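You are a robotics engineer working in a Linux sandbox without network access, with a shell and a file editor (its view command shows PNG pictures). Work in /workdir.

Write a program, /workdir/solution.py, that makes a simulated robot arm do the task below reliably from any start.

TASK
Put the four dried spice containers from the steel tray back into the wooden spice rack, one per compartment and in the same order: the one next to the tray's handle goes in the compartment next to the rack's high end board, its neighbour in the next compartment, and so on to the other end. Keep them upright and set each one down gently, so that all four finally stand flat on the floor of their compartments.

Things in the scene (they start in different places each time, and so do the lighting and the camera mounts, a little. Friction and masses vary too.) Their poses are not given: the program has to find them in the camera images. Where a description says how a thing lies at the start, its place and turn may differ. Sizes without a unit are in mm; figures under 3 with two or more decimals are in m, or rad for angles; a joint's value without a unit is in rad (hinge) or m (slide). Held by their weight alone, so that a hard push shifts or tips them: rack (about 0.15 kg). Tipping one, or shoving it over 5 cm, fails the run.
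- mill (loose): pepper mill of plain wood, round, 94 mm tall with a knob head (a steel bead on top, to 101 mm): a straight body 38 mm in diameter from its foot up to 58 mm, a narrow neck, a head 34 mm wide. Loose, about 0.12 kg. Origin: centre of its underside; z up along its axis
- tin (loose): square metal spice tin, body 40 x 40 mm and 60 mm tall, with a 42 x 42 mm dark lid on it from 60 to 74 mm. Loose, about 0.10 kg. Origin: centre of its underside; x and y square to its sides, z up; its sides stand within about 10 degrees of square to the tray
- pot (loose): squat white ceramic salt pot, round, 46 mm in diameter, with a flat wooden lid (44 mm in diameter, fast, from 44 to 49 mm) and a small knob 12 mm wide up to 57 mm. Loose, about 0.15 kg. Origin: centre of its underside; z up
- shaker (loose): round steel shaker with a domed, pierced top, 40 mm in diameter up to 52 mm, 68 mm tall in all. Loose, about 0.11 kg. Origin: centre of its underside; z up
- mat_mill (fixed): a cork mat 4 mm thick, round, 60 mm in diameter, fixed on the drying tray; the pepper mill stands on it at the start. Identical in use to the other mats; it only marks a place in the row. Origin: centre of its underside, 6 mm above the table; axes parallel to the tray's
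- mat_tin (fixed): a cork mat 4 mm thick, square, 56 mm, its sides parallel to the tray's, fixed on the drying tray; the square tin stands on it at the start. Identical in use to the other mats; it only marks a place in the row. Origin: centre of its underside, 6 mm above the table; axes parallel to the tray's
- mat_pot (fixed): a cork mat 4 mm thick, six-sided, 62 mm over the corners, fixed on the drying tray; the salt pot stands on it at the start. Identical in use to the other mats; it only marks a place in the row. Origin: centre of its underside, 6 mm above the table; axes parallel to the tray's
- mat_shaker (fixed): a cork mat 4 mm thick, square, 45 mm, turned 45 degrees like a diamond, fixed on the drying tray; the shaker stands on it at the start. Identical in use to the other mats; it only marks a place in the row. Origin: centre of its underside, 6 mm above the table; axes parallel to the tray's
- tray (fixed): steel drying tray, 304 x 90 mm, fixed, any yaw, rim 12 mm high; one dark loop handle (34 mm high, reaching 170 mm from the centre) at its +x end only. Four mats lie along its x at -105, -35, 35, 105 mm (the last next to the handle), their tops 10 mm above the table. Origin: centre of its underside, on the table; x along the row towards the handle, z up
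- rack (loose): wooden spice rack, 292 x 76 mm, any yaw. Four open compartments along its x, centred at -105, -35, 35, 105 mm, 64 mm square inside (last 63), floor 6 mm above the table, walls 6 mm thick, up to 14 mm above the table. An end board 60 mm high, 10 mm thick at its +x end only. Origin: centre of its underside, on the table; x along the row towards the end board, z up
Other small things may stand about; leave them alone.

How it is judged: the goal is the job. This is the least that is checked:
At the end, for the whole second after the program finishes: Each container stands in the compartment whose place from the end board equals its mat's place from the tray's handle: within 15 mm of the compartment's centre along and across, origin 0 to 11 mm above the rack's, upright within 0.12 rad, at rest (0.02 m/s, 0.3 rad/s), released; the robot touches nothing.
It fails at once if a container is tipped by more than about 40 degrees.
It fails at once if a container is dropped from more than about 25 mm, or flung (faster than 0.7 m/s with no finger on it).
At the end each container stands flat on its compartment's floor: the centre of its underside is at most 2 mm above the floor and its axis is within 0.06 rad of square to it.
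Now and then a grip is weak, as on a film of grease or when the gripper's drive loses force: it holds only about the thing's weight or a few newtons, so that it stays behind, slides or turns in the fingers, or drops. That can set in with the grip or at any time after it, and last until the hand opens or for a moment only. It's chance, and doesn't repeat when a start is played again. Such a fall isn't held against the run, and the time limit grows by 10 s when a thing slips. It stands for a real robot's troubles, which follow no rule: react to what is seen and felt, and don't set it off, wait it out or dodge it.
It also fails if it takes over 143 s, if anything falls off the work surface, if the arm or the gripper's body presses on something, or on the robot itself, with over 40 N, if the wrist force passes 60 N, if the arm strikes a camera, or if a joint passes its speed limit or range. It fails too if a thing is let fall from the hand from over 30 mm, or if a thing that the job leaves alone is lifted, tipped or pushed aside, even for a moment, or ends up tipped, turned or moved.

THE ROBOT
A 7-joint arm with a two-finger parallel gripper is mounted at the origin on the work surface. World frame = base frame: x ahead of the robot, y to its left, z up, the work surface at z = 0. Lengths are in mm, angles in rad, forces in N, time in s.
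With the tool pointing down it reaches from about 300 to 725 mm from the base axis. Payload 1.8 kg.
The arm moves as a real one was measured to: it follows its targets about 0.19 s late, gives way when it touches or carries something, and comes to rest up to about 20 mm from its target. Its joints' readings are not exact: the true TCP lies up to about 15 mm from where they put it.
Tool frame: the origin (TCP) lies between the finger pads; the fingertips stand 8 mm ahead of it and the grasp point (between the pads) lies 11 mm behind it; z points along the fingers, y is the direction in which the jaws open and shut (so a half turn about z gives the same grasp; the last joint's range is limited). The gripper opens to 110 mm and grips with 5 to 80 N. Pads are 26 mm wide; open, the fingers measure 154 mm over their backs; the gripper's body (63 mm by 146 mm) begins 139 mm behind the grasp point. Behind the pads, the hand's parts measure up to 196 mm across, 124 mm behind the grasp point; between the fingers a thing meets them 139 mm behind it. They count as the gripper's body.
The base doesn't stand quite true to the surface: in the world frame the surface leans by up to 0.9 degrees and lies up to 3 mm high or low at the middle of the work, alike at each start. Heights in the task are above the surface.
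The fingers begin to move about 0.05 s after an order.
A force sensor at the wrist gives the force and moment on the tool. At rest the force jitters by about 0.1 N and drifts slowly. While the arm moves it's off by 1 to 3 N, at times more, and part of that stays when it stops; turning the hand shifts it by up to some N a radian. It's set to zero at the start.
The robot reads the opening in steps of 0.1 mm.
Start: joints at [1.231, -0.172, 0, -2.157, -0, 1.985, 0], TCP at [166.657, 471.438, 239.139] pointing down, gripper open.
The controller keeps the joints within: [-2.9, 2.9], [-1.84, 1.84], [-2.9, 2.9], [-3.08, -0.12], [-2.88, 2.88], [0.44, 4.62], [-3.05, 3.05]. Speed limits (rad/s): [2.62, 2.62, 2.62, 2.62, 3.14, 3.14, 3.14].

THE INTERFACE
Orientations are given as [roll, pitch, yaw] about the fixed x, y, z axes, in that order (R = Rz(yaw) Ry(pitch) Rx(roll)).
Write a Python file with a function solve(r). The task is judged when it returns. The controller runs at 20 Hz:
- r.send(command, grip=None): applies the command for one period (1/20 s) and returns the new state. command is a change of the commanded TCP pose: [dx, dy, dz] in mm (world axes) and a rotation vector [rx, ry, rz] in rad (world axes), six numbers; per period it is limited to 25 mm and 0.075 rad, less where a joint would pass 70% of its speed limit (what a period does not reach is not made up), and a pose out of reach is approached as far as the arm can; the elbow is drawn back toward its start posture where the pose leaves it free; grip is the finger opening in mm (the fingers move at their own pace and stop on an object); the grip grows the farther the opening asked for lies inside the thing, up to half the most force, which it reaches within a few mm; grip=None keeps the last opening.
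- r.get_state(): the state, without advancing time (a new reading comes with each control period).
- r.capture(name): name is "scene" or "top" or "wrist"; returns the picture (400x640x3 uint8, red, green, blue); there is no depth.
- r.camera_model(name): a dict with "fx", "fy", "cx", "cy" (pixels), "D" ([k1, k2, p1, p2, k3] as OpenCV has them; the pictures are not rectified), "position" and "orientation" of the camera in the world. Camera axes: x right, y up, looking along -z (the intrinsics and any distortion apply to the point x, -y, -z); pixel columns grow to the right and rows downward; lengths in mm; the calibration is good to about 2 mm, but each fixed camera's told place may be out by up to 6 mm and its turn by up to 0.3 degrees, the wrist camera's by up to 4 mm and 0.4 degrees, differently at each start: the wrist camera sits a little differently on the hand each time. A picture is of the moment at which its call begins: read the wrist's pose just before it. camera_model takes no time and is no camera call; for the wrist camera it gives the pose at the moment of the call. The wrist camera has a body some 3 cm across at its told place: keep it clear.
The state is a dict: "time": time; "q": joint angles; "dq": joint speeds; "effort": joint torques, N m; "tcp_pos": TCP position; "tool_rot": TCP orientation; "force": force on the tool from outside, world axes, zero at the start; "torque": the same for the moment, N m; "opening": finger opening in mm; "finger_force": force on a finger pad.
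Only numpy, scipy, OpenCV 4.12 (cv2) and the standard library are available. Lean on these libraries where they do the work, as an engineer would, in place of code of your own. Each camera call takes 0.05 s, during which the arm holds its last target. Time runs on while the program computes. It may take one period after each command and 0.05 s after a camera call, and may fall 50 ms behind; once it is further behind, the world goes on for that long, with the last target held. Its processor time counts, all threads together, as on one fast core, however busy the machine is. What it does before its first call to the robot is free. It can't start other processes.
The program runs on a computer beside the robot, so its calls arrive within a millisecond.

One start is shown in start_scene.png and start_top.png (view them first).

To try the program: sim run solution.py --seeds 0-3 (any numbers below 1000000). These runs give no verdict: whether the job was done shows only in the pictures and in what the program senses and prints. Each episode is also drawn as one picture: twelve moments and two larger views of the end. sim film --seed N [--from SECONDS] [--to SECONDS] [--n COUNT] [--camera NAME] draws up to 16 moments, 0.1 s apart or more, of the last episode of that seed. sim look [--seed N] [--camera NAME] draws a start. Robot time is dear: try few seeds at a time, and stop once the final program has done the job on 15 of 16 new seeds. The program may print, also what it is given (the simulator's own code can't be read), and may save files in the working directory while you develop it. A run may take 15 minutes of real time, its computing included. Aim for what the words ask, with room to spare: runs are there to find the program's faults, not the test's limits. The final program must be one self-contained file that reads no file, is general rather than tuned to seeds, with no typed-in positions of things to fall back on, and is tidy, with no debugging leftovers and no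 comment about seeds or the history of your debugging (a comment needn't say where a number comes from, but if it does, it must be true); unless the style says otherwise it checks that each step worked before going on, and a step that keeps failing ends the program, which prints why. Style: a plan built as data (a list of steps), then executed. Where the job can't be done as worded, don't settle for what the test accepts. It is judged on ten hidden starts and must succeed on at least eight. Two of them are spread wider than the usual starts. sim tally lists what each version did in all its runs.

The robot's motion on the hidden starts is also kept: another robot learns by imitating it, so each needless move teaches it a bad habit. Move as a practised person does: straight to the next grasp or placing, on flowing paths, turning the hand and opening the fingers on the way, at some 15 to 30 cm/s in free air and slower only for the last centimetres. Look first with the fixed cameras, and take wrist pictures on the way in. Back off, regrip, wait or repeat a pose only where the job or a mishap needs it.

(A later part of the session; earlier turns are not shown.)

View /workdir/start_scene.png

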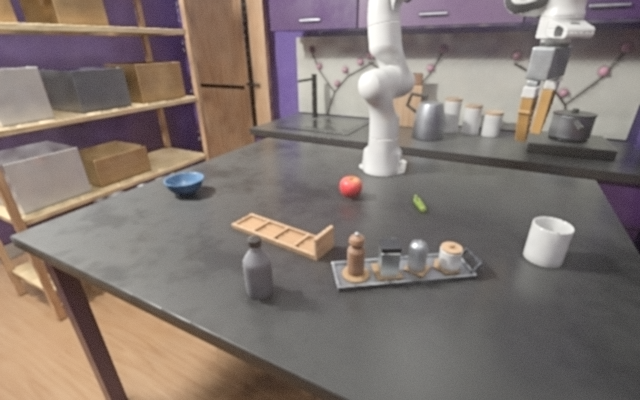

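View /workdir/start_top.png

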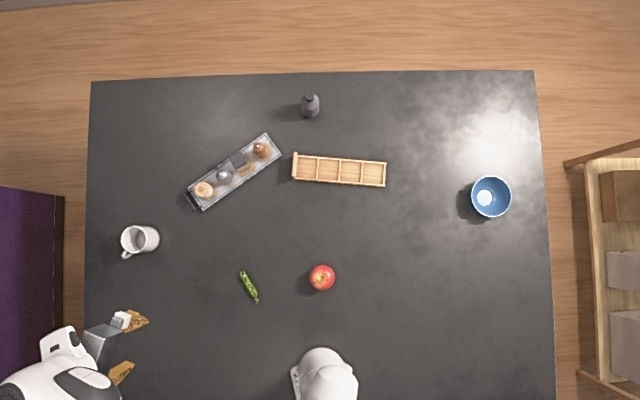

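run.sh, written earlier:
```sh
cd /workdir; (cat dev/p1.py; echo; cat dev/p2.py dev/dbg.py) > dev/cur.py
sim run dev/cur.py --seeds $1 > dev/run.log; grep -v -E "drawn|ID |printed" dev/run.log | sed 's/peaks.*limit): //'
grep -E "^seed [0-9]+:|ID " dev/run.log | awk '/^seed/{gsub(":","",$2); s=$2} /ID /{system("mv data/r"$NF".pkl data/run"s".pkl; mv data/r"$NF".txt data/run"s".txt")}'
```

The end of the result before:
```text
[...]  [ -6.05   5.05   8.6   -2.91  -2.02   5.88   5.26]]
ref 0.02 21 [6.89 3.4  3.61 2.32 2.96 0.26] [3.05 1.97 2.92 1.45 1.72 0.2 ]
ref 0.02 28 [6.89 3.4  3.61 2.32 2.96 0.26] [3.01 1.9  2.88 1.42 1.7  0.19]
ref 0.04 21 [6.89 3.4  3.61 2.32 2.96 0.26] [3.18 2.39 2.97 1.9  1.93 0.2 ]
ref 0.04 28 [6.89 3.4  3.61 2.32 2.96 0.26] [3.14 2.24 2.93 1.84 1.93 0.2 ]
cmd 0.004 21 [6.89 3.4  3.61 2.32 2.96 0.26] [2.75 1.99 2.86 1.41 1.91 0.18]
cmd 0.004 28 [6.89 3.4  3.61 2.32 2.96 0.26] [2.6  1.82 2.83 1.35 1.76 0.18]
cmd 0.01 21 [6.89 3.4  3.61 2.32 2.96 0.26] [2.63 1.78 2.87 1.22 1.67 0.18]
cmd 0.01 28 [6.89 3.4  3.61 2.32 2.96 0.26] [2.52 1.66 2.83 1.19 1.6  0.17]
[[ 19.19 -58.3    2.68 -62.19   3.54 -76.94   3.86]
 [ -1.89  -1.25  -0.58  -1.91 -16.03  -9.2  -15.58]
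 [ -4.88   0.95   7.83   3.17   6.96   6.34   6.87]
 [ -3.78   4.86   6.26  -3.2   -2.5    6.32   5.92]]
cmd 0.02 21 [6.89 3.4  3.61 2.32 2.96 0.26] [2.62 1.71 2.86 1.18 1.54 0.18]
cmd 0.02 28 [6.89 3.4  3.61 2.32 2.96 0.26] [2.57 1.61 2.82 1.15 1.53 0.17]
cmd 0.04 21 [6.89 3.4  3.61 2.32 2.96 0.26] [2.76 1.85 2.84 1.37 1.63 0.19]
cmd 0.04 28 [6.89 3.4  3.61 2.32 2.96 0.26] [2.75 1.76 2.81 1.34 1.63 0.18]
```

```bash
cd /workdir; cat > dev/ff2.py <<'E'
from ff import *
SS=[series(n) for n in sys.argv[1:]]
for al in (.2,.35):
  def Sens(x): return x-G(lfilter([0,al],[1,al-1],x,axis=0))
  for src in ('ref','cmd'):
   for play in (.005,.01,.02):
    A=np.concatenate([Sens(feats(S,play,src))[S[4]] for S in SS]); b=np.concatenate([Sens(S[1]-S[0][0]-G(S[0]-S[0][0]))[S[4]] for S in SS])
    for cols in (range(14),range(21)):
      cols=list(cols)
      M=(A[:,:,cols]*W[:,None]).reshape(-1,len(cols)); th=np.linalg.solve(M.T@M+np.eye(len(cols))*1e3,M.T@(b*W).ravel())
      print(al,src,play,len(cols),(b*W).std(0),((b-A[:,:,cols]@th)*W).std(0))
      if play==.01 and al>.3: print(th.reshape(-1,7)*1000)
E
python3 dev/ff2.py 1 2 3; grep -c . data/run1.txt; python3 - <<'E'
import sys; sys.path.insert(0,'/workdir/dev')
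from dyn import *
T=get(1)
for a in T[::40]: print(a[0]['q'])
E
```

```text
0.2 ref 0.005 14 [4.75 2.56 3.48 1.5  2.29 0.15] [3.12 2.05 2.56 1.2  1.8  0.18]
0.2 ref 0.005 21 [4.75 2.56 3.48 1.5  2.29 0.15] [2.99 1.92 2.47 1.13 1.63 0.17]
0.2 ref 0.01 14 [4.75 2.56 3.48 1.5  2.29 0.15] [3.01 1.86 2.58 1.08 1.59 0.18]
0.2 ref 0.01 21 [4.75 2.56 3.48 1.5  2.29 0.15] [2.88 1.78 2.47 1.03 1.45 0.16]
0.2 ref 0.02 14 [4.75 2.56 3.48 1.5  2.29 0.15] [2.85 1.81 2.75 1.11 1.4  0.16]
0.2 ref 0.02 21 [4.75 2.56 3.48 1.5  2.29 0.15] [2.74 1.73 2.63 1.08 1.32 0.15]
0.2 cmd 0.005 14 [4.75 2.56 3.48 1.5  2.29 0.15] [2.56 1.79 2.64 0.99 1.52 0.14]
0.2 cmd 0.005 21 [4.75 2.56 3.48 1.5  2.29 0.15] [2.46 1.66 2.47 0.95 1.35 0.13]
0.2 cmd 0.01 14 [4.75 2.56 3.48 1.5  2.29 0.15] [2.51 1.7  2.55 0.94 1.37 0.14]
0.2 cmd 0.01 21 [4.75 2.56 3.48 1.5  2.29 0.15] [2.42 1.61 2.34 0.92 1.23 0.13]
0.2 cmd 0.02 14 [4.75 2.56 3.48 1.5  2.29 0.15] [2.5  1.7  2.61 0.96 1.24 0.14]
0.2 cmd 0.02 21 [4.75 2.56 3.48 1.5  2.29 0.15] [2.47 1.59 2.34 0.94 1.18 0.13]
0.35 ref 0.005 14 [4.05 2.25 3.27 1.29 1.98 0.13] [2.92 1.86 2.37 1.06 1.62 0.16]
0.35 ref 0.005 21 [4.05 2.25 3.27 1.29 1.98 0.13] [2.81 1.76 2.27 1.01 1.48 0.14]
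0.35 ref 0.01 14 [4.05 2.25 3.27 1.29 1.98 0.13] [2.82 1.7  2.4  0.96 1.43 0.16]
[[ 24.24 -40.16  13.31 -48.3   28.7  -57.17  -2.28]
 [ -2.57  -3.88   0.25  -1.1  -12.52  -9.13 -15.49]]
0.35 ref 0.01 21 [4.05 2.25 3.27 1.29 1.98 0.13] [2.69 1.63 2.27 0.92 1.31 0.14]
[[ 25.42 -37.33  16.16 -46.15   9.69 -58.79  -0.81]
 [ -2.99  -4.13  -0.45  -1.67 -10.71  -9.43 -14.97]
 [ -2.47  -1.31   6.76   2.17   9.38   5.69   4.83]]
0.35 ref 0.02 14 [4.05 2.25 3.27 1.29 1.98 0.13] [2.65 1.66 2.61 0.98 1.25 0.14]
0.35 ref 0.02 21 [4.05 2.25 3.27 1.29 1.98 0.13] [2.53 1.59 2.47 0.96 1.19 0.13]
0.35 cmd 0.005 14 [4.05 2.25 3.27 1.29 1.98 0.13] [2.39 1.67 2.52 0.89 1.37 0.12]
0.35 cmd 0.005 21 [4.05 2.25 3.27 1.29 1.98 0.13] [2.3  1.57 2.29 0.87 1.23 0.12]
0.35 cmd 0.01 14 [4.05 2.25 3.27 1.29 1.98 0.13] [2.37 1.59 2.39 0.85 1.24 0.12]
[[ 17.03 -41.08   9.18 -46.76   8.04 -59.15  -1.96]
 [ -1.09  -3.78   0.62  -1.89 -11.91  -8.54 -13.82]]
0.35 cmd 0.01 21 [4.05 2.25 3.27 1.29 1.98 0.13] [2.28 1.51 2.13 0.84 1.11 0.11]
[[ 17.69 -37.19  12.19 -42.38   0.24 -57.52   0.38]
 [ -1.41  -4.02  -0.23  -2.88 -11.12  -9.06 -14.07]
 [ -4.    -2.93   5.92   0.44   4.69   3.2    4.69]]
0.35 cmd 0.02 14 [4.05 2.25 3.27 1.29 1.98 0.13] [2.39 1.59 2.46 0.88 1.14 0.13]
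0.35 cmd 0.02 21 [4.05 2.25 3.27 1.29 1.98 0.13] [2.35 1.5  2.16 0.86 1.08 0.12]
142
[ 1.23 -0.17 -0.   -2.16 -0.    1.99  0.  ]
[ 0.76 -0.6  -0.25 -2.53 -0.15  1.94  0.06]
[ 0.01  0.26 -0.45 -1.87  0.12  2.1  -0.16]
[-0.21  0.36 -0.21 -1.98  0.1   2.35 -0.16]
[ 0.1  -0.    0.15 -2.48  0.    2.48  0.82]
[ 0.16 -0.17  0.02 -2.4  -0.01  2.24  0.73]
[-0.21  0.19 -0.2  -2.24  0.05  2.42 -0.13]
[-0.01  0.07  0.1  -2.34 -0.01  2.41  0.61]
[ 0.08  0.12  0.08 -2.28 -0.03  2.42  0.73]
[-0.22 -0.03 -0.22 -2.5  -0.02  2.47 -0.1 ]
[-0.09  0.12  0.11 -2.17  0.    2.29  0.53]
[ 0.    0.2   0.05 -2.08 -0.04  2.29  0.64]
[-0.35  0.56 -0.05 -1.66  0.03  2.2  -0.2 ]
[-0.14 -0.13  0.12 -2.32  0.01  2.16  0.39]
[ 0.14 -0.05  0.23 -2.61  0.03  2.55  0.91]
```

```bash
cd /workdir; cat > dev/ff3.py <<'E'
from ff import *
def ser2(n):
    T=get(n); t=np.array([a[0]['time'] for a in T]); k=np.r_[0,np.cumsum(np.round(np.diff(t)/.05).astype(int))]; N=k[-1]+1
    I=lambda X: np.array([np.interp(np.arange(N),k,X[:,i]) for i in range(X.shape[1])]).T
    return I(np.array([a[0]['q'] for a in T])),I(np.array([a[0]['dq'] for a in T])),I(np.array([a[0]['effort'] for a in T]))
SS=[(series(n),ser2(n)) for n in sys.argv[1:]]
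HP=lambda x: x-lfilter([.05],[1,-.95],x,axis=0)
for play in (.001,.003,.01):
 for d in (0,1,2):
  A=[];b=[]
  for (cmd,at,ref,J,ok,_),(q,dq,ef) in SS:
    s=np.zeros_like(dq)
    for i in range(1,len(dq)): s[i]=np.clip(s[i-1]+(q[i]-q[i-1])/play,-1,1)
    dd=np.gradient(dq,axis=0)/.05
    A.append(HP(np.concatenate([J*f[:,None,:] for f in (dq,s,dd)],2))[ok]); b.append(HP(np.roll(cmd,d,0)*(np.arange(len(cmd))>=d)[:,None]+cmd[0]*(np.arange(len(cmd))<d)[:,None]-at)[ok])
  A=np.concatenate(A);b=np.concatenate(b)
  M=(A*W[:,None]).reshape(-1,21); th=np.linalg.solve(M.T@M+np.eye(21)*1e2,M.T@(b*W).ravel())
  print(play,d,((b-A@th)*W).std(0)); 
  if d==1: print(th.reshape(-1,7)*1000)
E
python3 dev/ff3.py 1 2 3
```

```text
0.001 0 [4.04 2.58 3.4  1.63 2.08 0.18]
0.001 1 [3.45 2.18 2.67 1.42 1.82 0.17]
[[116.25 179.09 130.91 181.87 128.76 221.69 128.68]
 [  0.09   0.68   0.14   1.63  11.25   3.35  11.25]
 [ 11.02  15.83   6.21  13.71   0.11  12.54   2.59]]
0.001 2 [2.99 1.95 2.24 1.27 1.62 0.16]
0.003 0 [4.02 2.61 3.46 1.66 2.09 0.18]
0.003 1 [3.46 2.22 2.72 1.47 1.85 0.17]
[[115.94 182.03 132.08 183.43 134.   225.41 128.01]
 [ -0.05  -0.03  -0.09   1.34  10.66   2.22  11.17]
 [ 10.92  16.15   5.72  14.08   3.97  13.03   2.79]]
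0.003 2 [3.04 2.   2.26 1.33 1.66 0.17]
0.01 0 [4.02 2.66 3.44 1.71 2.11 0.18]
0.01 1 [3.48 2.28 2.72 1.53 1.88 0.17]
[[115.55 183.65 134.03 184.42 146.34 227.64 126.13]
 [ -0.31  -0.36  -0.54   1.24   9.66   1.62  11.22]
 [ 10.71  16.27   4.98  14.39   7.8   13.43   3.87]]
0.01 2 [3.08 2.06 2.26 1.4  1.7  0.16]
```

```bash
cd /workdir; cat > dev/shape.py <<'E'
import sys,pickle; sys.path.insert(0,'/workdir/dev')
from p1 import *
from viz import overlay
data={k:[] for k in KINDS}
for n in range(4):
    L,_=pickle.load(open(f'/workdir/data/run{n}.pkl','rb'))
    txt=[l.split() for l in open(f'/workdir/data/run{n}.txt') if l.split()[0] in('fix','item','held')]; i=0; last={}
    for k,a in L:
        if k=='pic': pic=a
        if k=='fit':
            w=txt[i]; i+=1
            if w[0]=='fix': continue
            v=View(pic[0],pic[1]); b=np.unpackbits(a[2]).reshape(400,640); tool=Pose(*pic[2]); pose=Pose(*a[1])
            if w[0]=='held': pose=tool@Pose((0,0,KINDS[w[1]].grip_height-1),np.diag([1.,-1,-1]))
            if np.linalg.norm(tool.p[:2]-pose.p[:2])<30: data[w[1]].append((v,pose,b,w[0]))
mk={'mill':(lambda p:[Part(ball(p[0],p[1]),STEEL),Part(lathe((p[2],p[3]),(p[4],p[5])),ANY),Part(lathe((19,0),(19,58)),ANY)],[4.5,96,16.5,80,14,93]),
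'tin':(lambda p:[Part(np.vstack([box((-p[0],p[0]),(-p[0],p[0]),(p[1],)),box((-p[2],p[2]),(-p[2],p[2]),(p[3],))]),ANY),Part(box((-p[4],p[4]),(-p[4],p[4]),(0,60)),ANY)],[21,60,21,74,20]),
'shaker':(lambda p:[Part(lathe((p[0],0),(p[0],52),(p[1],60),(p[2],66),(2,68)),ANY)],[20,17,10]),
'pot':(lambda p:[Part(lathe((p[0],57)),ANY),Part(lathe((p[1],49)),ANY),Part(lathe((p[2],0),(p[3],44)),ANY)],[6,22,23,23])}
def fit(v,parts,pose,b):
    _,q=v.search(parts,pose,nudge_grid(4,1),b,3,1); return v.search(parts,q,nudge_grid(.8,.4),b,2,.7)
out=[]
for name,(f,p) in mk.items():
    D=data[name]; p=np.array(p,float); sc=lambda p:np.mean([fit(v,f(p),pose,b)[0] for v,pose,b,_ in D[::2]])
    best=sc(p); s0=best
    for it in range(5):
        for j in range(len(p)):
            for d in (-1,1):
                q=p.copy(); q[j]+=d*(1.5 if p[j]>50 else .4); s=sc(q)
                if s>best: best,p=s,q
    print(name,len(D),s0,best,p); row=[]
    for v,pose,b,w in D[1::5][:6]:
        q=fit(v,f(p),pose,b)[1]; u=(v.project(q((0,0,50)))*4).astype(int)
        row.append(overlay(v,[(f(p),q,b,(0,255,0))],4)[u[1]-190:u[1]+230,u[0]-150:u[0]+150])
    out.append(np.hstack(row))
cv2.imwrite('/workdir/pics/a.png',np.vstack(out)[...,::-1])
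E
python3 dev/shape.py
```

View /workdir/pics/a.png

```text
mill 28 0.6008211 0.61665535 [ 4.9 97.5 16.5 80.  14.  91.5]
tin 28 0.65303934 0.71066314 [20.6 61.5 20.6 72.5 20. ]
shaker 28 0.66803974 0.66803974 [20. 17. 10.]
pot 28 0.70749885 0.726408 [ 5.2 22.  22.2 21.4]
```

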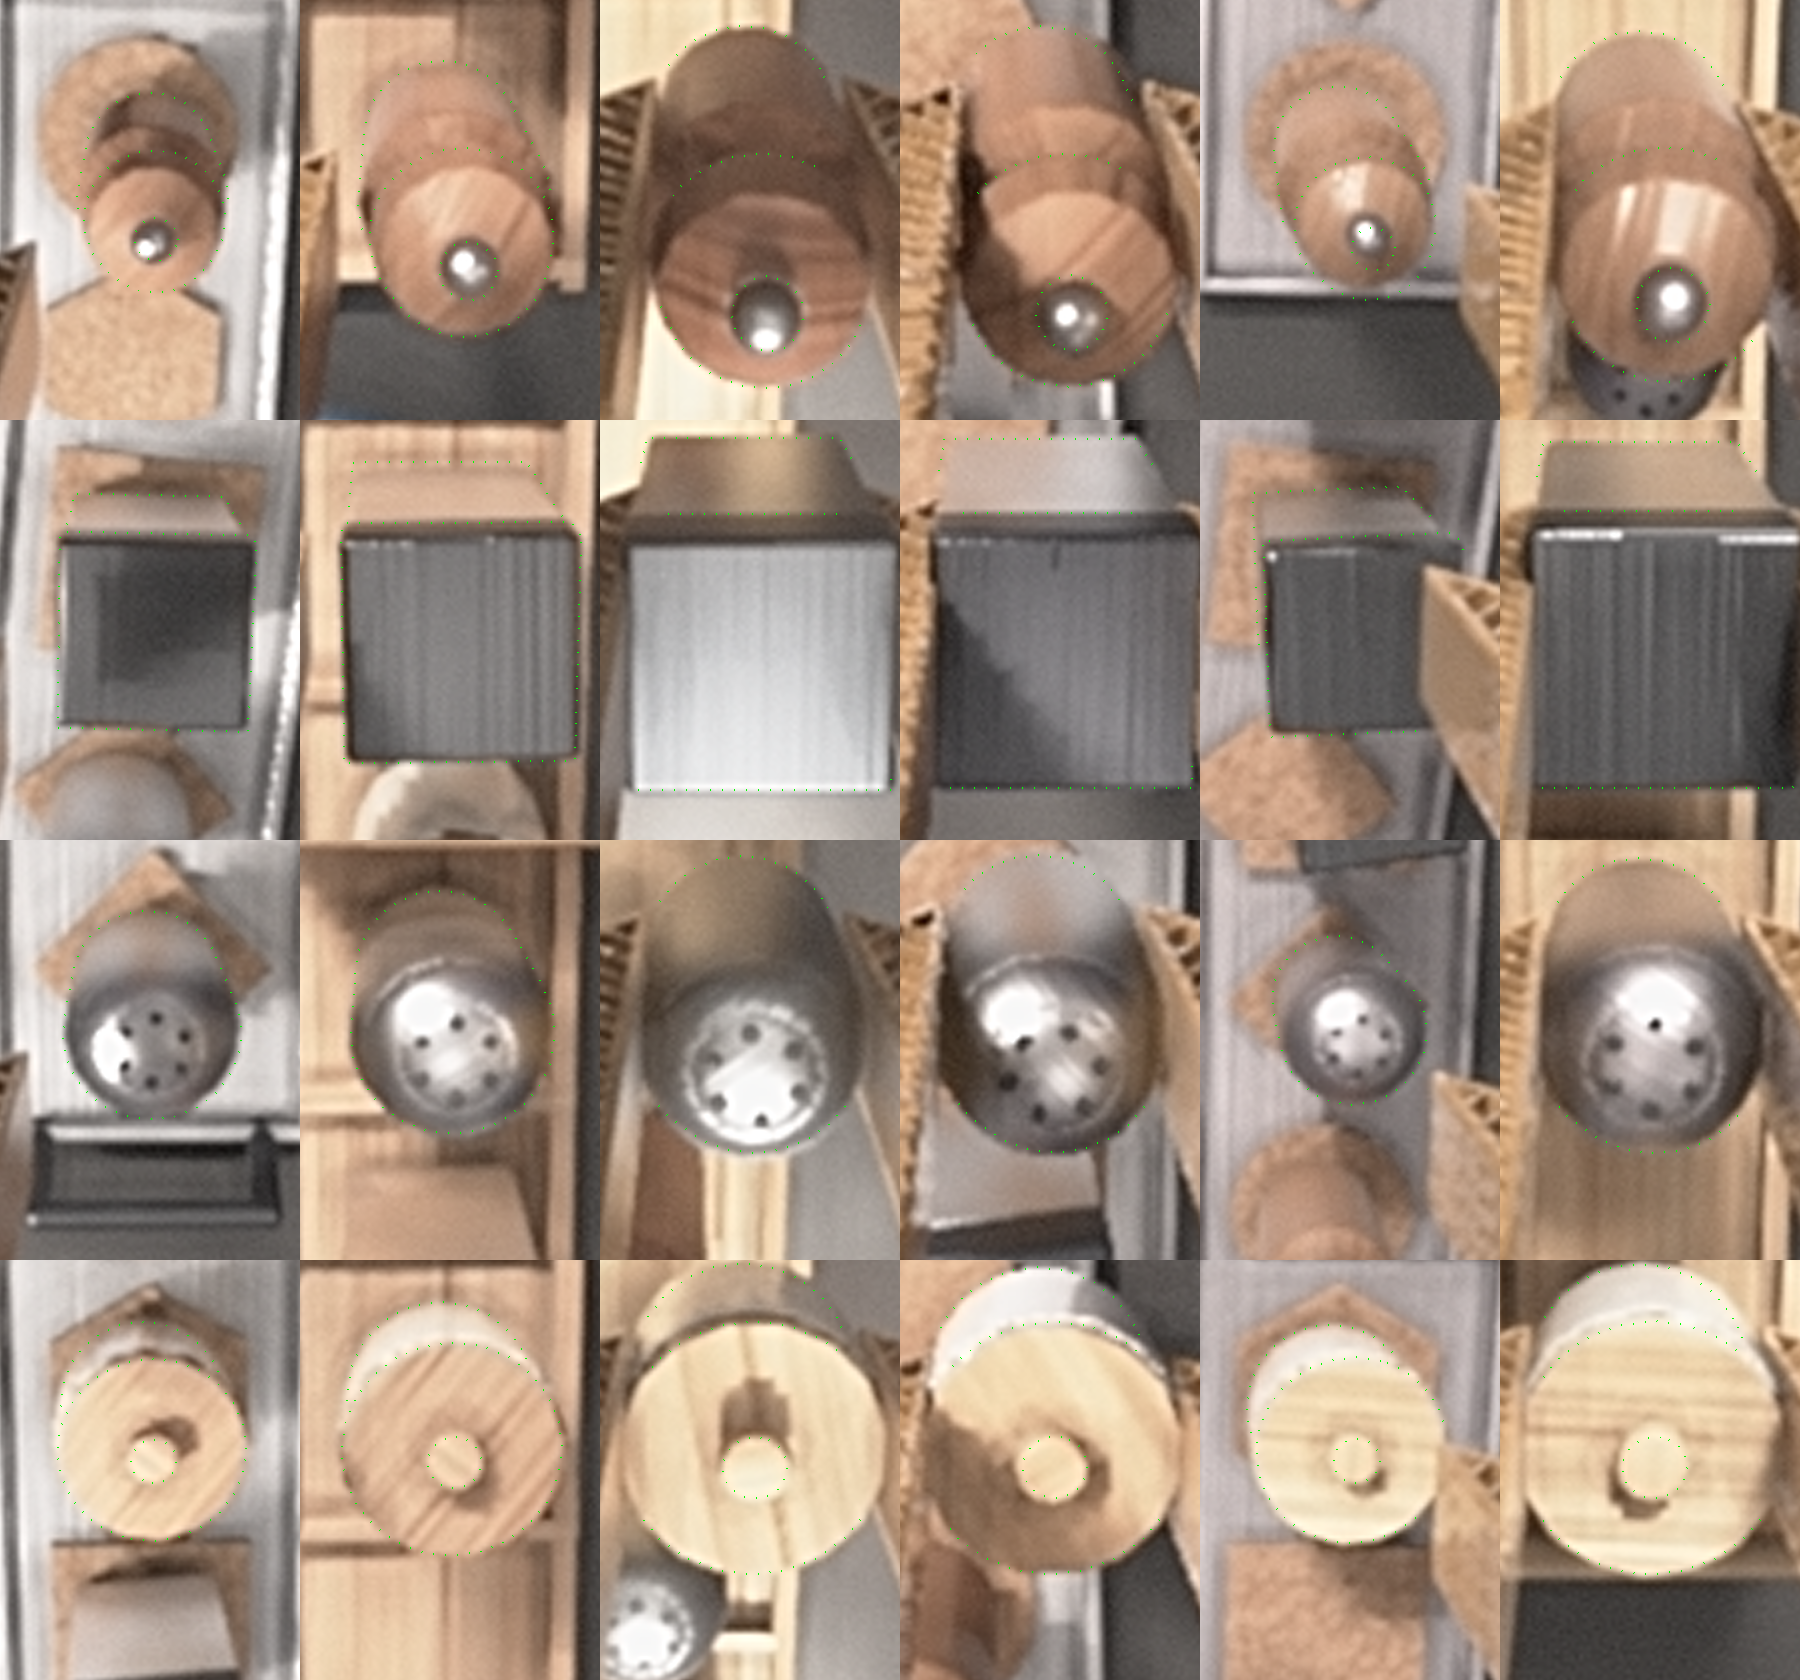

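```bash
cd /workdir; python3 - <<'E'
s=open('dev/shape.py').read()
s=s.replace("def fit(","mk={'mill':(lambda p:[Part(ball(p[0],p[1]),STEEL),Part(lathe((p[4],p[5])),ANY),Part(lathe((p[2],p[3])),ANY),Part(lathe((19,0),(19,58)),ANY)],[4.9,96.5,17,76,15,88])}\ndef fit(")
open('dev/shape.py','w').write(s)
E
python3 dev/shape.py
```

```text
mill 28 0.6103912 0.62207794 [ 4.5 98.  16.2 77.5 14.6 89.5]
```

```bash
cd /workdir; python3 - <<'E'
s=open('dev/p1.py').read()
def rep(a,b):
    global s
    assert a in s,a
    s=s.replace(a,b)
a=s.index("RACK_BODY = ");b=s.index("TRAY_RIM =")
s=s[:a]+'''RACK_BODY = Part(box((-145, 146), (-38, 38), (0, 14)), PALE_WOOD, False)
END_BOARD = Part(box((136, 146), (-38, 38), (0, 60)), PALE_WOOD)
RACK_FROM_AFAR = [RACK_BODY, END_BOARD] + [Part(box((x - 3, x + 3), (-32, 32), (14,)), BRIGHT, False)
                                           for x in (-140, -70, 0, 70)]
RACK = [RACK_BODY, Part(box((136, 146), (-38, 38), (60,)), PALE_WOOD),
        Part(box((136, 146), (-38, 38), (14, 56)), None), Part(box((-149, -142), (-38, 38), (14,)), None)]
RACK += [Part(box((x - 32, x + 32), (-32, 32), (14,)), DARK, False) for x in SLOTS]
'''+s[b:]
rep("ANY accepts every change. A solid part hides those behind it.","ANY accepts every change, None shows no usable outline.\n# A solid part hides those behind it.")
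rep("""[Part(ball(5, 96), STEEL), Part(lathe((17, 80), (17, 86), (15, 94)), ANY),
                  Part(""","""[Part(ball(4.7, 97), STEEL), Part(lathe((14.8, 89)), ANY), Part(lathe((16.5, 77)), ANY),
                  Part(""")
rep("""Kind([Part(box((-21, 21), (-21, 21), (60, 74)), ANY), Part(box((-20, 20), (-20, 20), (0, 60)), ANY)],""","""Kind([Part(box((-20.6, 20.6), (-20.6, 20.6), (61, 73)), ANY),
                 Part(box((-20, 20), (-20, 20), (0, 60)), ANY)],""")
rep("lathe((6, 57)), ANY), Part(lathe((22, 49)), ANY), Part(lathe((23, 0), (23, 44))","lathe((5.4, 57)), ANY), Part(lathe((22, 49)), ANY), Part(lathe((22.3, 0), (22.3, 44))")
rep("        for part in sorted(parts, key=lambda q: np.linalg.norm(pose(q.corners.mean(0)) - self.camera.p)):\n","""        for part in sorted(parts, key=lambda q: (q.solid is False, -pose(q.corners.mean(0))[2])):
            if part.contrast is None:
                blocked = self.mask([pose(part.corners)], blocked, margin=1)
                continue
""")
rep("q.solid is False","not q.solid")
rep("top.search(RACK, ","top.search(RACK_FROM_AFAR, "); rep("top.refine(RACK, ","top.refine(RACK_FROM_AFAR, ")
s=s.replace("RACK[:2]","[RACK_BODY, END_BOARD]")
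rep("""        scores = saturate(edge_strength(change, line.contrast.astype(np.float32))).mean(1)
""","""        scores = saturate(edge_strength(change, line.contrast.astype(np.float32)))
        if known is not None:
            scores = np.where(sample(known, at), 0.15, scores)
        scores = scores.mean(1)
""")
rep("spacing=6, blur=1.5):","spacing=6, blur=1.5, known=None):")
rep('''edges: (score, pose)."""
        line = self.outline(parts, pose, blocked, spacing)
        if len(line.points) < 10''','''edges not already known: (score, pose)."""
        line = self.outline(parts, pose, blocked, spacing)
        if len(line.points) < 10''')
open('dev/p1.py','w').write(s)

s=open('dev/p2.py').read()
rep("self.offset += 0.2 *","self.offset += 0.4 *")
rep("""        if not self.pressing:
            self.offset += 0.4 * (self.at - self.expected[1] - self.offset)
            self.offset = np.clip(self.offset, [-25] * 3 + [-0.06] * 3, [25] * 3 + [0.06] * 3)
""","""        self.offset += 0.4 * (self.at - self.expected[1] - self.offset)
        self.offset = np.clip(self.offset, -OFFSET_LIMIT, OFFSET_LIMIT)
""")
rep("        self.pressing = False\n","")
rep("FLIP = ","OFFSET_LIMIT = np.array([30, 30, 25, 0.06, 0.06, 0.06])\nFLIP = ")
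rep("""        for _ in range(round((state["time"] - self.state["time"]) / DT)):""","""        periods = round((state["time"] - self.state["time"]) / DT)
        if not periods:
            return
        for _ in range(periods):""")
a=s.index("class Fixture");b=s.index("    @property\n    def pose")
s=s[:a]+'''class Fixture:
    """The tray, the rack or the bare table. Its pose is kept as the arm's own readings see it."""

    def __init__(self, pose, parts):
        self.pose, self.parts = pose, parts
        self.seen = False
        self.hand_yaw = 0.0


class Item:
    """A container: it stands at `local` on its support, or is held at `local` in the tool frame."""

    def __init__(self, name, slot, support):
        self.name, self.kind, self.slot = name, KINDS[name], slot
        self.support, self.local = support, level(slot, 0, MAT_TOP)
        self.hand_yaw = support.hand_yaw

'''+s[b:]
a=s.index("class Arch");b=s.index("    @staticmethod\n    def _heights")
s=s[:a]+'''class Arch:
    """A rise, a straight crossing and a descent, overlapped as far as the things on the way allow."""

    def __init__(self, start, goal, discs, columns, floor, lift_off=0.0):
        self.start, self.end_height = start.copy(), goal[2]
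        distance = np.linalg.norm(goal[:2] - start[:2])
        swing = np.linalg.norm(goal[3:] - start[3:])
        s = np.linspace(0, 1, 60)
        need = self._heights(start, goal, s, discs, columns, floor)
        need[:2] = np.maximum(need[:2], start[2] + lift_off)
        self.gate = need[-2:].max()  # below this height the hand must be over the goal
        self.top = max(need.max() + 4, start[2], goal[2])
        self.cross = max(distance / SPEED + 0.15, swing / TURN_SPEED, 0.3 + distance / 300)
        self.rise = 0.25 + (self.top - start[2]) / LIFT_SPEED
        self.fall = 0.4 + (self.top - goal[2]) / LIFT_SPEED

        times = np.linspace(0, self.cross, 80)
        share = ease(times / self.cross)
        need = np.interp(share, s, need)
        under_way = share * (distance + 60 * swing) > 2
        self.cross_at = (self._time_to(need, start[2]) * self.rise - times)[under_way].max(initial=0)
        if self.top == start[2]:
            self.fall = max(self.fall, 0.85 * self.cross) if self.top > self.gate + 60 else self.fall
        passed = times - (1 - self._time_to(need, goal[2])) * self.fall
        self.fall_at = max(self.cross_at + passed.max() + 0.05, self.rise * (self.top > start[2]))
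        self.fall *= self.top > goal[2]
        self.duration = max(self.fall_at + self.fall, self.cross_at + self.cross)

'''+s[b:]
rep("""        v[2] = (self.start[2] + (self.top - self.start[2]) * ease(t / self.rise)
                + (goal[2] - self.top) * ease((t - self.fall_at) / self.fall))""","""        top = self.top + max(0.0, goal[2] - self.end_height)
        v[2] = (self.start[2] + (top - self.start[2]) * ease(t / self.rise)
                + (goal[2] - top) * ease((t - self.fall_at) / max(self.fall, DT)))""")
a=s.index("# ---------------------------------------------------------------- the job")
s=s[:a]+'''# ---------------------------------------------------------------- the job

Step = namedtuple("Step", "action item")

GRASP_GAP, RELEASE_GAP, SQUEEZE = 24, 16, 8  # finger openings, relative to a container's width
LIFT_OFF = 32  # a container goes straight up this far, while the grip is checked
CREEP, CREEP_FROM = 30, 17  # the speed at the end of a set-down, and the height at which it begins
JOINT_7_ROOM = 2.5
FITS = 0.35  # the least score of a fit that is believed
TRIES = 4


class Mishap(Exception):
    """Something went wrong with a container, which must be picked again, and first found if it is lost."""

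    def __init__(self, item, what, lost):
        super().__init__(f"the {item.name} {what}")
        self.item, self.lost = item, lost


class Job:
    def __init__(self, robot):
        self.arm = arm = Arm(robot)
        top, scene = arm.fixed_view("top"), arm.fixed_view("scene")
        arm.calibrate_camera()
        rack, tray, order, self.clutter = survey(top, scene)
        mats = [Part(level(x, 0)(KINDS[name].mat), WOOD, False) for name, x in zip(order, SLOTS)]
        self.tray, self.rack, self.table = Fixture(tray, TRAY_RIM + mats), Fixture(rack, RACK), Fixture(Pose(), [])
        self._choose_hand_yaws()
        self.items = [Item(name, x, self.tray) for name, x in zip(order, SLOTS)]
        self.held = None
        self.unchecked = None  # a container just released, still to be looked at

    # ---- planning

    def _choose_hand_yaws(self):
        """Jaws across both rows, with the least turning that keeps the last joint within its range."""
        def choices(fixture):
            ends = fixture.pose(box(SLOTS[::3], (0,), (0,)))
            bearings = np.arctan2(ends[:, 1], ends[:, 0])
            yaws = fixture.pose.yaw + np.pi * np.arange(-2, 3)
            return [yaw for yaw in yaws if np.abs(yaw - bearings).max() < JOINT_7_ROOM]

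        self.tray.hand_yaw, self.rack.hand_yaw = min(
            product(choices(self.tray), choices(self.rack)),
            key=lambda yaws: abs(yaws[0] - self.arm.at[5]) + 7 * abs(yaws[1] - yaws[0]))

    def plan(self):
        """The list of steps, in the order that is quickest and lifts least over the other containers."""
        sources = {item: self.grasp_goal(item) for item in self.items}
        targets = {item: self.place_goal(item, item.usual_hold) for item in self.items}

        @cache
        def carry_cost(item, done):
            others = [other.column(self.rack.pose @ level(other.slot, 0, RACK_FLOOR) if other in done else other.pose)
                      for other in self.items if other is not item]
            discs = hand_discs(item.kind.width, item.kind.radius, item.kind.grip_height)
            arch = Arch(sources[item], targets[item], discs, self.columns(others), WALL_TOP, LIFT_OFF)
            return arch.duration + arch.top / 100

        def cost(order):
            starts = [self.arm.at] + [targets[item] for item in order]
            return sum(np.linalg.norm(start[:2] - sources[item][:2]) / SPEED + carry_cost(item, frozenset(order[:i]))
                       for i, (start, item) in enumerate(zip(starts, order)))

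        order = min(permutations(self.items), key=cost)
        return [Step(action, item) for item in order for action in ("pick", "place")] + [Step("withdraw", None)]

    def columns(self, containers=None):
        """Everything that stands up from the table, as (x, y, radius, top)."""
        if containers is None:
            containers = [item.column(item.pose) for item in self.items if item.support]
        ends = [[*fixture.pose((x, y, 0))[:2], radius, fixture.pose.p[2] + top] for y in range(-32, 33, 8)
                for fixture, x, radius, top in ((self.rack, 141, 6, 60), (self.tray, 162, 9, 34))]
        clutter = np.c_[self.clutter, np.tile((4, CLUTTER_TOP), (len(self.clutter), 1))]
        return np.vstack([containers + ends, clutter])

    def grasp_goal(self, item):
        pose, yaw = item.pose, item.hand_yaw
        if item.kind.square:
            yaw += wrap(pose.yaw - yaw, np.pi / 2)
        return np.r_[pose.p + (0, 0, item.kind.grip_height), 0, 0, yaw]

    def place_goal(self, item, hold):
        yaw = self.rack.hand_yaw + wrap(self.rack.pose.yaw - self.rack.hand_yaw, np.pi)
        return to_vector(level(*self.rack.pose((item.slot, 0, RACK_FLOOR)), yaw) @ hold.inv(), yaw)

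    def _roomiest_yaw(self, item):
        """The hand yaw that keeps the open fingers clearest of the things around a container."""
        pose = item.pose
        columns = self.columns([other.column(other.pose) for other in self.items if other is not item])
        step = np.pi / 2 if item.kind.square else np.pi / 12
        first = self.rack.hand_yaw + (wrap(pose.yaw - self.rack.hand_yaw, step) if item.kind.square else 0)
        yaws = [yaw for yaw in first + step * np.arange(-12, 13)
                if abs(yaw - np.arctan2(pose.p[1], pose.p[0])) < JOINT_7_ROOM]

        def merit(yaw):
            fingers = level(*pose.p, yaw)(box((0,), np.array([-1, 1]) * (item.kind.width / 2 + 20), (0,)))
            gaps = np.linalg.norm(fingers[:, None, :2] - columns[:, :2], axis=-1) - columns[:, 2]
            return min(gaps.min(), 35) - 3 * abs(yaw - self.rack.hand_yaw)

        return max(yaws, key=merit)

    # ---- looking

    def _covered(self, view, tool, fixture=None, pose=None, but=None):
        """The pixels hidden by the hand and the containers, those on the fixture being moved to a pose."""
        solids = []
        for item in self.items:
            if item is not but:
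                base = tool if item is self.held else pose if item.support is fixture else item.support.pose
                solids += item.solids(base @ item.local)
        return view.mask(solids, view.blocked, margin=4)

    def see_fixture(self, fixture, view, tool):
        """Fit the tray or the rack to a wrist picture, if enough of it shows."""
        old = fixture.pose
        blocked = self._covered(view, tool, fixture, old)
        if not fixture.parts or len(view.outline(fixture.parts, old, blocked, 5).points) < 35:
            return
        nudges = nudge_grid(10, 2) if fixture.seen else nudge_grid(27, 3, dz=(-10, 0, 10))
        _, pose = view.search(fixture.parts, old, nudges, blocked, 9, 2)
        blocked = self._covered(view, tool, fixture, pose)
        prior = Pose((*pose.p[:2], old.p[2]), old.R)
        spread = (3, 3, 0.7, 0.004, 0.004, 0.02) if fixture.seen else (6, 6, 6, 0.008, 0.008, 0.03)
        score, pose = view.refine(fixture.parts, pose, prior, spread, blocked, (4, 3, 2, 2))
        DBG('  fix', self.arm.state['time'], score, pose.p - fixture.pose.p, wrap(pose.yaw - fixture.pose.yaw), pose.R[:2, 2], 'z', pose.p[2])
        LOG('fit', fixture.parts, pose, blocked)
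        if score > FITS:
            fixture.pose, fixture.seen = pose, True
            if not self.rack.seen:
                self.rack.pose.p[2] = pose.p[2]

    def _fit_upright(self, item, view, prior, reach, turns=(0,)):
        parts = item.kind.parts
        _, pose = view.search(parts, prior, nudge_grid(reach, 1.5, dyaw=turns), view.blocked, 4, 1)
        spread = (3, 3, 0.1, 1e-4, 1e-4, 0.1 if len(turns) > 1 else 1e-4)
        score, pose = view.refine(parts, pose, pose, spread, view.blocked, (2, 2), 2)
        LOG('fit', parts, pose, view.blocked)
        return score, pose

    def see_standing(self, item, view, reach):
        """Fit a standing container to a wrist picture; True if it is there."""
        turns = np.radians(range(-12, 13, 4)) if item.kind.square else (0,)
        score, pose = self._fit_upright(item, view, item.pose, reach, turns)
        DBG('  item', item.name, score, (item.support.pose.inv() @ pose).p - (item.slot, 0, 0), (item.support.pose.inv() @ pose).yaw)
        if score > FITS:
            item.local = item.support.pose.inv() @ pose
        return score > FITS

    def see_held(self, view, tool):
        """How far the held container has slid down in the fingers since the last look; allows for it."""
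        item = self.held
        pose = tool @ item.local
        still, _ = view.search(item.kind.parts, pose, nudge_grid(0.7, 0.7, dz=(-2, 0, 2)), view.blocked, 3, 1)
        moved, seen = view.search(item.kind.parts, pose, nudge_grid(0.7, 0.7, dz=range(-44, 12, 2)), view.blocked, 3, 1)
        slide = pose.p[2] - seen.p[2] if moved > still + 0.08 else 0.0
        DBG('  held', item.name, self.arm.state['time'], still, moved, pose.p[2] - seen.p[2], 'SLID' if slide else '')
        item.local = Pose(item.local.p + (0, 0, slide), item.local.R)
        LOG('fit', item.kind.parts, tool @ item.local, view.blocked)
        return slide

    def check_placed(self):
        item, self.unchecked = self.unchecked, None
        view, tool = self.arm.wrist_view()
        self.see_fixture(self.rack, view, tool)
        if not self.see_standing(item, view, 12):
            raise Mishap(item, "does not stand in its compartment", lost=True)
        if np.abs(item.local.p[:2] - (item.slot, 0)).max() > 33 - item.kind.width / 2:
            raise Mishap(item, "stands on the edge of its compartment", lost=False)

    def _support_at(self, point):
        """The fixture under a point, and the height above its origin at which a container stands there."""
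        for fixture, half_x, half_y, height in ((self.tray, 152, 45, MAT_TOP), (self.rack, 146, 38, RACK_FLOOR)):
            if within(point, fixture.pose, half_x, half_y):
                return fixture, height
        return self.table, 0

    def scan_for(self, item, view, tool, around, reach):
        """The best (score, pose) for a container standing anywhere near a point."""
        known = self._covered(view, tool, but=item)
        for fixture in (self.tray, self.rack):
            line = view.outline(fixture.parts, fixture.pose, known, 1)
            for pixel in np.rint(view.project(fixture.pose(line.points))).astype(int):
                cv2.circle(known, tuple(map(int, pixel)), 1, 1, -1)
        turns = np.radians(range(0, 90, 10)) if item.kind.square else (0,)
        fits = []
        for nudge in nudge_grid(reach, 30):
            spot = around + nudge[:3]
            support, height = self._support_at(spot)
            for yaw in turns:
                guess = level(*spot[:2], support.pose.p[2] + height, yaw)
                fits.append(view.search(item.kind.parts, guess, nudge_grid(16, 2), 0 * known, 5, 1.5, known))
        return max(fits, key=lambda fit: fit[0])

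    # ---- moving

    def travel(self, goal_of, grip, look=None, on_lift=None, creep=0.0):
        """Arch over to a goal that the pictures keep correcting; yields the time left after each period.

        look(last) is called on the way in, on_lift() soon after the hand has begun to rise.
        """
        arm, held = self.arm, self.held
        goal, opening = goal_of(), arm.state["opening"]
        floor = WALL_TOP + max(self.tray.pose.p[2], self.rack.pose.p[2])
        discs = hand_discs(opening, held.kind.radius, held.local.p[2]) if held else hand_discs(max(grip, opening))
        arch = Arch(arm.reference, goal, discs, self.columns(), floor, LIFT_OFF if on_lift else 0)
        DBG('arch', arm.state['time'], 'top', arch.top, 'gate', arch.gate, 'cross', arch.cross_at, arch.cross, 'fall', arch.fall_at, arch.fall)
        lifted = arm.at[2] + (10 if held else 25)
        on_lift = on_lift or (self.unchecked and self.check_placed)
        looks_at = [110, 30, 3] if look else []  # distances from the goal
        t, pace = 0.0, 1.0
        while t < arch.duration + 4:
            off = np.linalg.norm(arm.at[:2] - goal[:2])
            entering = t > arch.fall_at and arm.reference[2] < arch.gate + 6
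            pace += 0.5 * ((np.clip((10 - off) / 5, 0.2, 1) if entering else 1) - pace)
            due = None
            if on_lift and arm.at[2] > lifted:
                due, on_lift = on_lift, None
            elif looks_at and t > 0.2 and (off < looks_at[0] or entering and arm.at[2] < arch.gate + 8):
                looks_at = [d for d in looks_at[1:] if d < off or d == looks_at[-1]]
                due = partial(look, not looks_at)
            t += pace * DT * (1.5 if due else 1)  # a picture takes a period, in which the target is held
            goal += 0.35 * (goal_of() - goal)
            reference = arch.at(t, goal)
            reference[2] -= creep * max(0.0, t - arch.duration + 0.2)
            arm.step(reference, grip if held or t > arch.cross_at else None)
            if due:
                due()
                t += pace * DT / 2
            yield arch.duration - t
        raise Failure("the arm does not arrive at its goal")

    def move_to(self, goal, grip):
        for left in self.travel(goal.copy, grip):
            if left < -0.25:
                return

    def open_fingers(self, opening):
        for _ in range(8):
            self.arm.step(self.arm.reference, opening)
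            if self.arm.state["opening"] > opening - 8:
                return
        raise Failure("the fingers do not open")

    def let_go(self, pose):
        """Note that the held container has left the hand and stands, as far as is known, at a pose."""
        item, self.held = self.held, None
        item.support, height = self._support_at(pose.p)
        item.local = item.support.pose.inv() @ level(*pose.p[:2], item.support.pose.p[2] + height, pose.yaw)

    # ---- steps

    def pick(self, item):
        arm, width = self.arm, item.kind.width
        sightings = []

        def look(last):
            view, tool = arm.wrist_view()
            self.see_fixture(item.support, view, tool)
            if np.linalg.norm(tool.p[:2] - item.pose.p[:2]) < 45:
                sightings.append(self.see_standing(item, view, 9))
            if last and not any(sightings):
                raise Mishap(item, "is not where it should stand", lost=True)

        for left in self.travel(partial(self.grasp_goal, item), width + GRASP_GAP, look):
            if left < 0 and np.linalg.norm(arm.at[:3] - self.grasp_goal(item)[:3]) < 4 - 6 * left:
                break
        DBG('  at grasp', arm.state['time'], arm.at - self.grasp_goal(item))
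        self.close_on(item)

    def close_on(self, item):
        """Close the fingers gently, check the grip, and measure where the container sits in it."""
        arm, width = self.arm, item.kind.width
        for opening in np.r_[np.arange(width + GRASP_GAP - 8, width, -6), [width - SQUEEZE] * 8]:
            arm.step(arm.reference, opening)
            if arm.state["finger_force"] > 15:
                break
        view, tool = arm.wrist_view()
        DBG('  gripped', arm.state['time'], arm.state['opening'], arm.state['finger_force'], arm.at - self.grasp_goal(item))
        missed = not -6.5 < arm.state["opening"] - width < 4
        if missed or arm.state["finger_force"] < 10:
            self.open_fingers(width + GRASP_GAP)
            raise Mishap(item, "is not between the fingers" if missed else "is gripped too weakly", lost=missed)
        along, _, depth = tool.inv()(item.pose.p)
        score, pose = self._fit_upright(item, view, tool @ Pose((along, 0, depth), FLIP), 4.5)
        DBG('  hold', score, along, depth, tool.inv()(pose.p))
        if score > FITS:
            along = tool.inv()(pose.p)[0]
        item.support, item.local, self.held = None, Pose((along, 0, depth), FLIP), item

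    def place(self, item):
        arm, source = self.arm, self.arm.tool @ item.local

        def on_lift():
            view, tool = arm.wrist_view()
            if self.see_held(view, tool) and (tool @ item.local).p[2] < source.p[2] + 4:
                self.let_go(source)
                arm.reference[:2] = arm.at[:2]
                self.open_fingers(item.kind.width + GRASP_GAP)
                raise Mishap(item, "stayed behind", lost=False)

        def look(last):
            view, tool = arm.wrist_view()
            self.see_held(view, tool)
            self.see_fixture(self.rack, view, tool)
            if last and not self.rack.seen:
                raise Failure("the wrist camera does not find the rack")

        for attempt in range(TRIES):
            self.lower(item, look, None if attempt else on_lift)
            if self.height_left(item) > 5:
                look(False)
            DBG('  touched', arm.state['time'], self.height_left(item), arm.at[:2] - self.place_goal(item, item.local)[:2])
            if self.height_left(item) < (7 if attempt else 5):
                break
        else:
            raise Failure(f"the {item.name} keeps touching something above the floor of its compartment")
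        self.let_go(arm.tool @ item.local)
        self.unchecked, item.hand_yaw = item, self.rack.hand_yaw
        self.open_fingers(item.kind.width + RELEASE_GAP)

    def height_left(self, item):
        return self.arm.at[2] - self.place_goal(item, item.local)[2]

    def lower(self, item, look, on_lift):
        """Carry the held container to its compartment and down, until it touches something."""
        arm, width = self.arm, item.kind.width
        forces = []
        for left in self.travel(lambda: self.place_goal(item, item.local) + (0, 0, CREEP_FROM, 0, 0, 0),
                                width - SQUEEZE, look, on_lift, CREEP):
            if arm.state["finger_force"] < 0.5 and arm.state["opening"] < width - 6:
                self.let_go(arm.tool @ item.local)
                raise Mishap(item, "has slipped out of the fingers", lost=True)
            forces.append(arm.state["force"][2])
            push = forces[-1] - np.median(forces[-12:])
            if left < 0.1:
                DBG('    down', arm.state['time'], self.height_left(item), push, arm.at[:2] - self.place_goal(item, item.local)[:2])
            if left < 0.7 and push > (3 if left < 0 else 6) or left < 0 and self.height_left(item) < -6:
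                arm.reference[2] = arm.at[2] + 1
                return

    def find(self, item):
        """Look from above for a container that is not where it was thought to be."""
        arm, spot = self.arm, item.pose.p
        self.table.pose.p[2] = (self.tray.pose.p[2] + self.rack.pose.p[2]) / 2
        self.move_to(np.r_[arm.reference[:2], self.table.pose.p[2] + 135, 0, 0, arm.at[5]], 108)
        self.move_to(np.r_[level(*spot, arm.at[5])((-50, 0, 0))[:2], arm.reference[2:]], 108)
        view, tool = arm.wrist_view()
        for fixture in (self.tray, self.rack):
            self.see_fixture(fixture, view, tool)
        score, pose = self.scan_for(item, view, tool, spot, 120)
        DBG('  scan', score, pose.p - spot)
        LOG('fit', item.kind.parts, pose, view.blocked)
        if score < 0.42:
            raise Failure(f"the {item.name} does not stand upright anywhere near where it was lost")
        item.support, _ = self._support_at(pose.p)
        item.local = item.support.pose.inv() @ pose
        item.hand_yaw = self._roomiest_yaw(item)

    def withdraw(self, _):
        goal = self.arm.reference.copy()
        goal[2] = max(item.column(item.pose)[3] for item in self.items) + 30
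        self.move_to(goal, self.arm.state["opening"])


def solve(r):
    try:
        job = Job(r)
        steps = job.plan()
        DBG([(s.action, s.item and s.item.name) for s in steps], job.tray.hand_yaw, job.rack.hand_yaw)
        mishaps = Counter()
        while steps:
            try:
                getattr(job, steps[0].action)(steps[0].item)
                steps.pop(0)
            except Mishap as mishap:
                print(mishap)
                DBG('MISHAP', job.arm.state['time'], mishap)
                item = mishap.item
                mishaps[item] += 1
                if mishaps[item] > TRIES:
                    raise Failure(f"handling the {item.name} keeps failing") from None
                remedy = [Step(action, item) for action in ["find"] * mishap.lost + ["pick", "place"]]
                steps = remedy + [step for step in steps if step.item is not item]
        print("all four containers stand in the rack")
    except Failure as failure:
        print("stopped:", failure)
'''
a=s.index("def hand_discs");b=s.index("class Arch")
s=s[:a]+'''def hand_discs(opening, load_radius=15, load_depth=8):
    """The hand and its load as level discs: (sideways offset, radius, depth below the TCP)."""
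    discs = [(s * (opening / 2 + out), radius, depth) for s in (-1, 1)
             for out, radius, depth in ((2, 13, 8), (10, 15, -30), (22, 18, -70), (28, 18, -110))]
    return np.array(discs + [(0, load_radius, load_depth)])


'''+s[b:]
open('dev/p2.py','w').write(s)
s=open('dev/p1.py').read()
rep("from collections import namedtuple\nfrom dataclasses import dataclass\n","from collections import Counter, namedtuple\nfrom dataclasses import dataclass\nfrom functools import cache, partial\n")
open('dev/p1.py','w').write(s)
s=open('dev/dbg.py').read()
rep("        end=[(r.capture(n),r.camera_model(n)) for n in ('top','scene')]\n        pickle.dump((_L,end)","        pickle.dump((_L,None)")
open('dev/dbg.py','w').write(s)
E
cat > dev/sum.py <<'E'
import sys,re
for n in sys.argv[1:]:
    L=open(f'/workdir/data/run{n}.txt').read().split('\n'); print('== seed',n); after=False; w=None; mins={}
    for l in L:
        t=l.split()
        if not t: continue
        if t[0] in('fix','item','hold'): k=t[0]; v=float(t[2] if k!='hold' else t[1]); mins[k]=min(mins.get(k,1),v)
        if t[0]=='down' and float(t[2])>7: w=l[l.index('['):]
        if t[0]=='hold': h=l.strip()
        if t[0]=='touched': o=f'  {h} | wall {w} | {l.strip()}'; after=True
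        if t[0]=='item' and after: print(o,'|',l.strip()); after=False
        if 'SLID' in l or t[0] in('MISHAP','scan'): print(l)
    print('  min',mins)
E
bash dev/run.sh 4-7; python3 dev/sum.py 4 5 6 7
```

```text
seed 4: ran (32.47 s, 0.57 s of it while the program computed)
  {'wrist_N': 6.45, 'joint_speed': 0.32}
    all four containers stand in the rack
seed 5: ran (33.32 s, 0.67 s of it while the program computed)
  {'wrist_N': 8.1, 'joint_speed': 0.52}
    all four containers stand in the rack
seed 6: ran (31.39 s, 0.54 s of it while the program computed)
  {'wrist_N': 7.65, 'joint_speed': 0.3}
    all four containers stand in the rack
seed 7: ran (42.03 s, 0.68 s of it while the program computed)
  {'wrist_N': 9.42, 'joint_speed': 0.24}
    the tin stands on the edge of its compartment
    all four containers stand in the rack
4 run
== seed 4
  hold 0.58 0.95 29.47 [-1.0 0.03 29.5] | wall [6.9 -2.7] | touched 7.47 2.54 [4.5 -3.5] | item mill 0.50 [0.55 5.6 4.8] -3.14
  hold 0.64 -1.34 27.26 [-2.5 0.09 27.3] | wall [4.8 -2.0] | touched 15.18 1.07 [3.2 -1.2] | item tin 0.71 [-1.8 3.3 5.7] -3.13
  hold 0.75 -2.58 20.60 [-3.8 -0.07 20.6] | wall [-1.3 -1.0] | touched 22.57 0.62 [1.6 0.23] | item pot 0.56 [-1.3 1.5 6.1] -3.13
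  hold 0.71 -1.55 24.01 [-3.6 0.50 24.0] | wall [-5.5 -0.55] | touched 29.68 1.27 [0.66 -0.83] | item shaker 0.60 [-0.07 2.2 6.2] -3.13
  min {'fix': 0.72, 'item': 0.5, 'hold': 0.58}
== seed 5
  hold 0.71 -3.05 22.83 [0.22 -0.19 22.9] | wall [2.5 2.4] | touched 8.82 1.26 [4.3 2.4] | item pot 0.58 [-3.7 -1.5 5.0] 3.12
  hold 0.58 0.43 23.58 [0.66 1.1 23.6] | wall [2.2 -1.8] | touched 15.87 0.75 [2.9 -0.66] | item shaker 0.66 [-2.9 2.2 5.4] 3.12
  hold 0.58 2.51 27.24 [5.9 -1.2 27.2] | wall [4.1 -0.48] | touched 23.07 0.88 [3.9 0.42] | item tin 0.62 [-2.5 1.1 6.7] 3.11
  hold 0.48 -0.51 31.21 [4.4 -0.41 31.2] | wall [0.00 -0.92] | touched 30.57 0.48 [2.0 0.65] | item mill 0.48 [0.64 0.33 8.3] 3.13
  min {'fix': 0.78, 'item': 0.48, 'hold': 0.48}
== seed 6
  hold 0.52 3.07 25.64 [2.0 -1.0 25.7] | wall [6.2 -0.98] | touched 8.09 2.65 [5.1 -0.61] | item shaker 0.54 [2.8 4.9 5.5] -0.01
  hold 0.60 -1.41 26.98 [-3.6 -0.02 27.0] | wall [4.3 -2.0] | touched 15.04 1.66 [4.0 -1.2] | item tin 0.67 [4.2 2.2 6.6] -0.01
  hold 0.54 -0.36 30.85 [-4.7 0.52 30.9] | wall [2.3 -2.0] | touched 22.24 0.65 [4.1 -0.71] | item mill 0.60 [3.2 3.4 7.8] 0.00
  hold 0.62 -0.26 21.11 [-2.5 0.26 21.1] | wall [0.70 -0.78] | touched 28.59 0.97 [0.68 0.93] | item pot 0.52 [-0.13 -0.10 4.2] -0.00
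  min {'fix': 0.58, 'item': 0.52, 'hold': 0.52}
== seed 7
  hold 0.44 -1.63 29.30 [3.8 -1.6 29.3] | wall [3.5 1.8] | touched 10.83 1.26 [4.1 1.4] | item mill 0.47 [-2.9 -3.0 6.2] 0.00
  hold 0.61 -1.20 26.20 [2.1 -0.63 26.2] | wall [-0.33 0.89] | touched 18.88 1.12 [0.74 -0.05] | item shaker 0.74 [-2.3 -1.4 5.6] 0.00
  hold 0.64 -0.66 27.62 [3.3 -1.9 27.6] | wall [-2.0 0.88] | touched 25.38 0.73 [1.2 -0.90] | item tin 0.53 [-12.9 -0.72 4.5] 0.02
MISHAP 26.23 the tin stands on the edge of its compartment
  hold 0.46 -0.79 28.67 [3.4 -0.62 28.7] | wall [-6.0 -1.3] | touched 30.08 -7.14 [1.6 0.29] | item tin 0.51 [-1.4 -0.98 3.8] -0.00
  hold 0.62 -0.87 21.03 [3.3 -0.51 21.1] | wall [-0.34 0.20] | touched 39.23 3.23 [0.55 -0.06] | item pot 0.61 [-5.8 -2.2 7.9] -0.00
  min {'fix': 0.71, 'item': 0.47, 'hold': 0.44}
```

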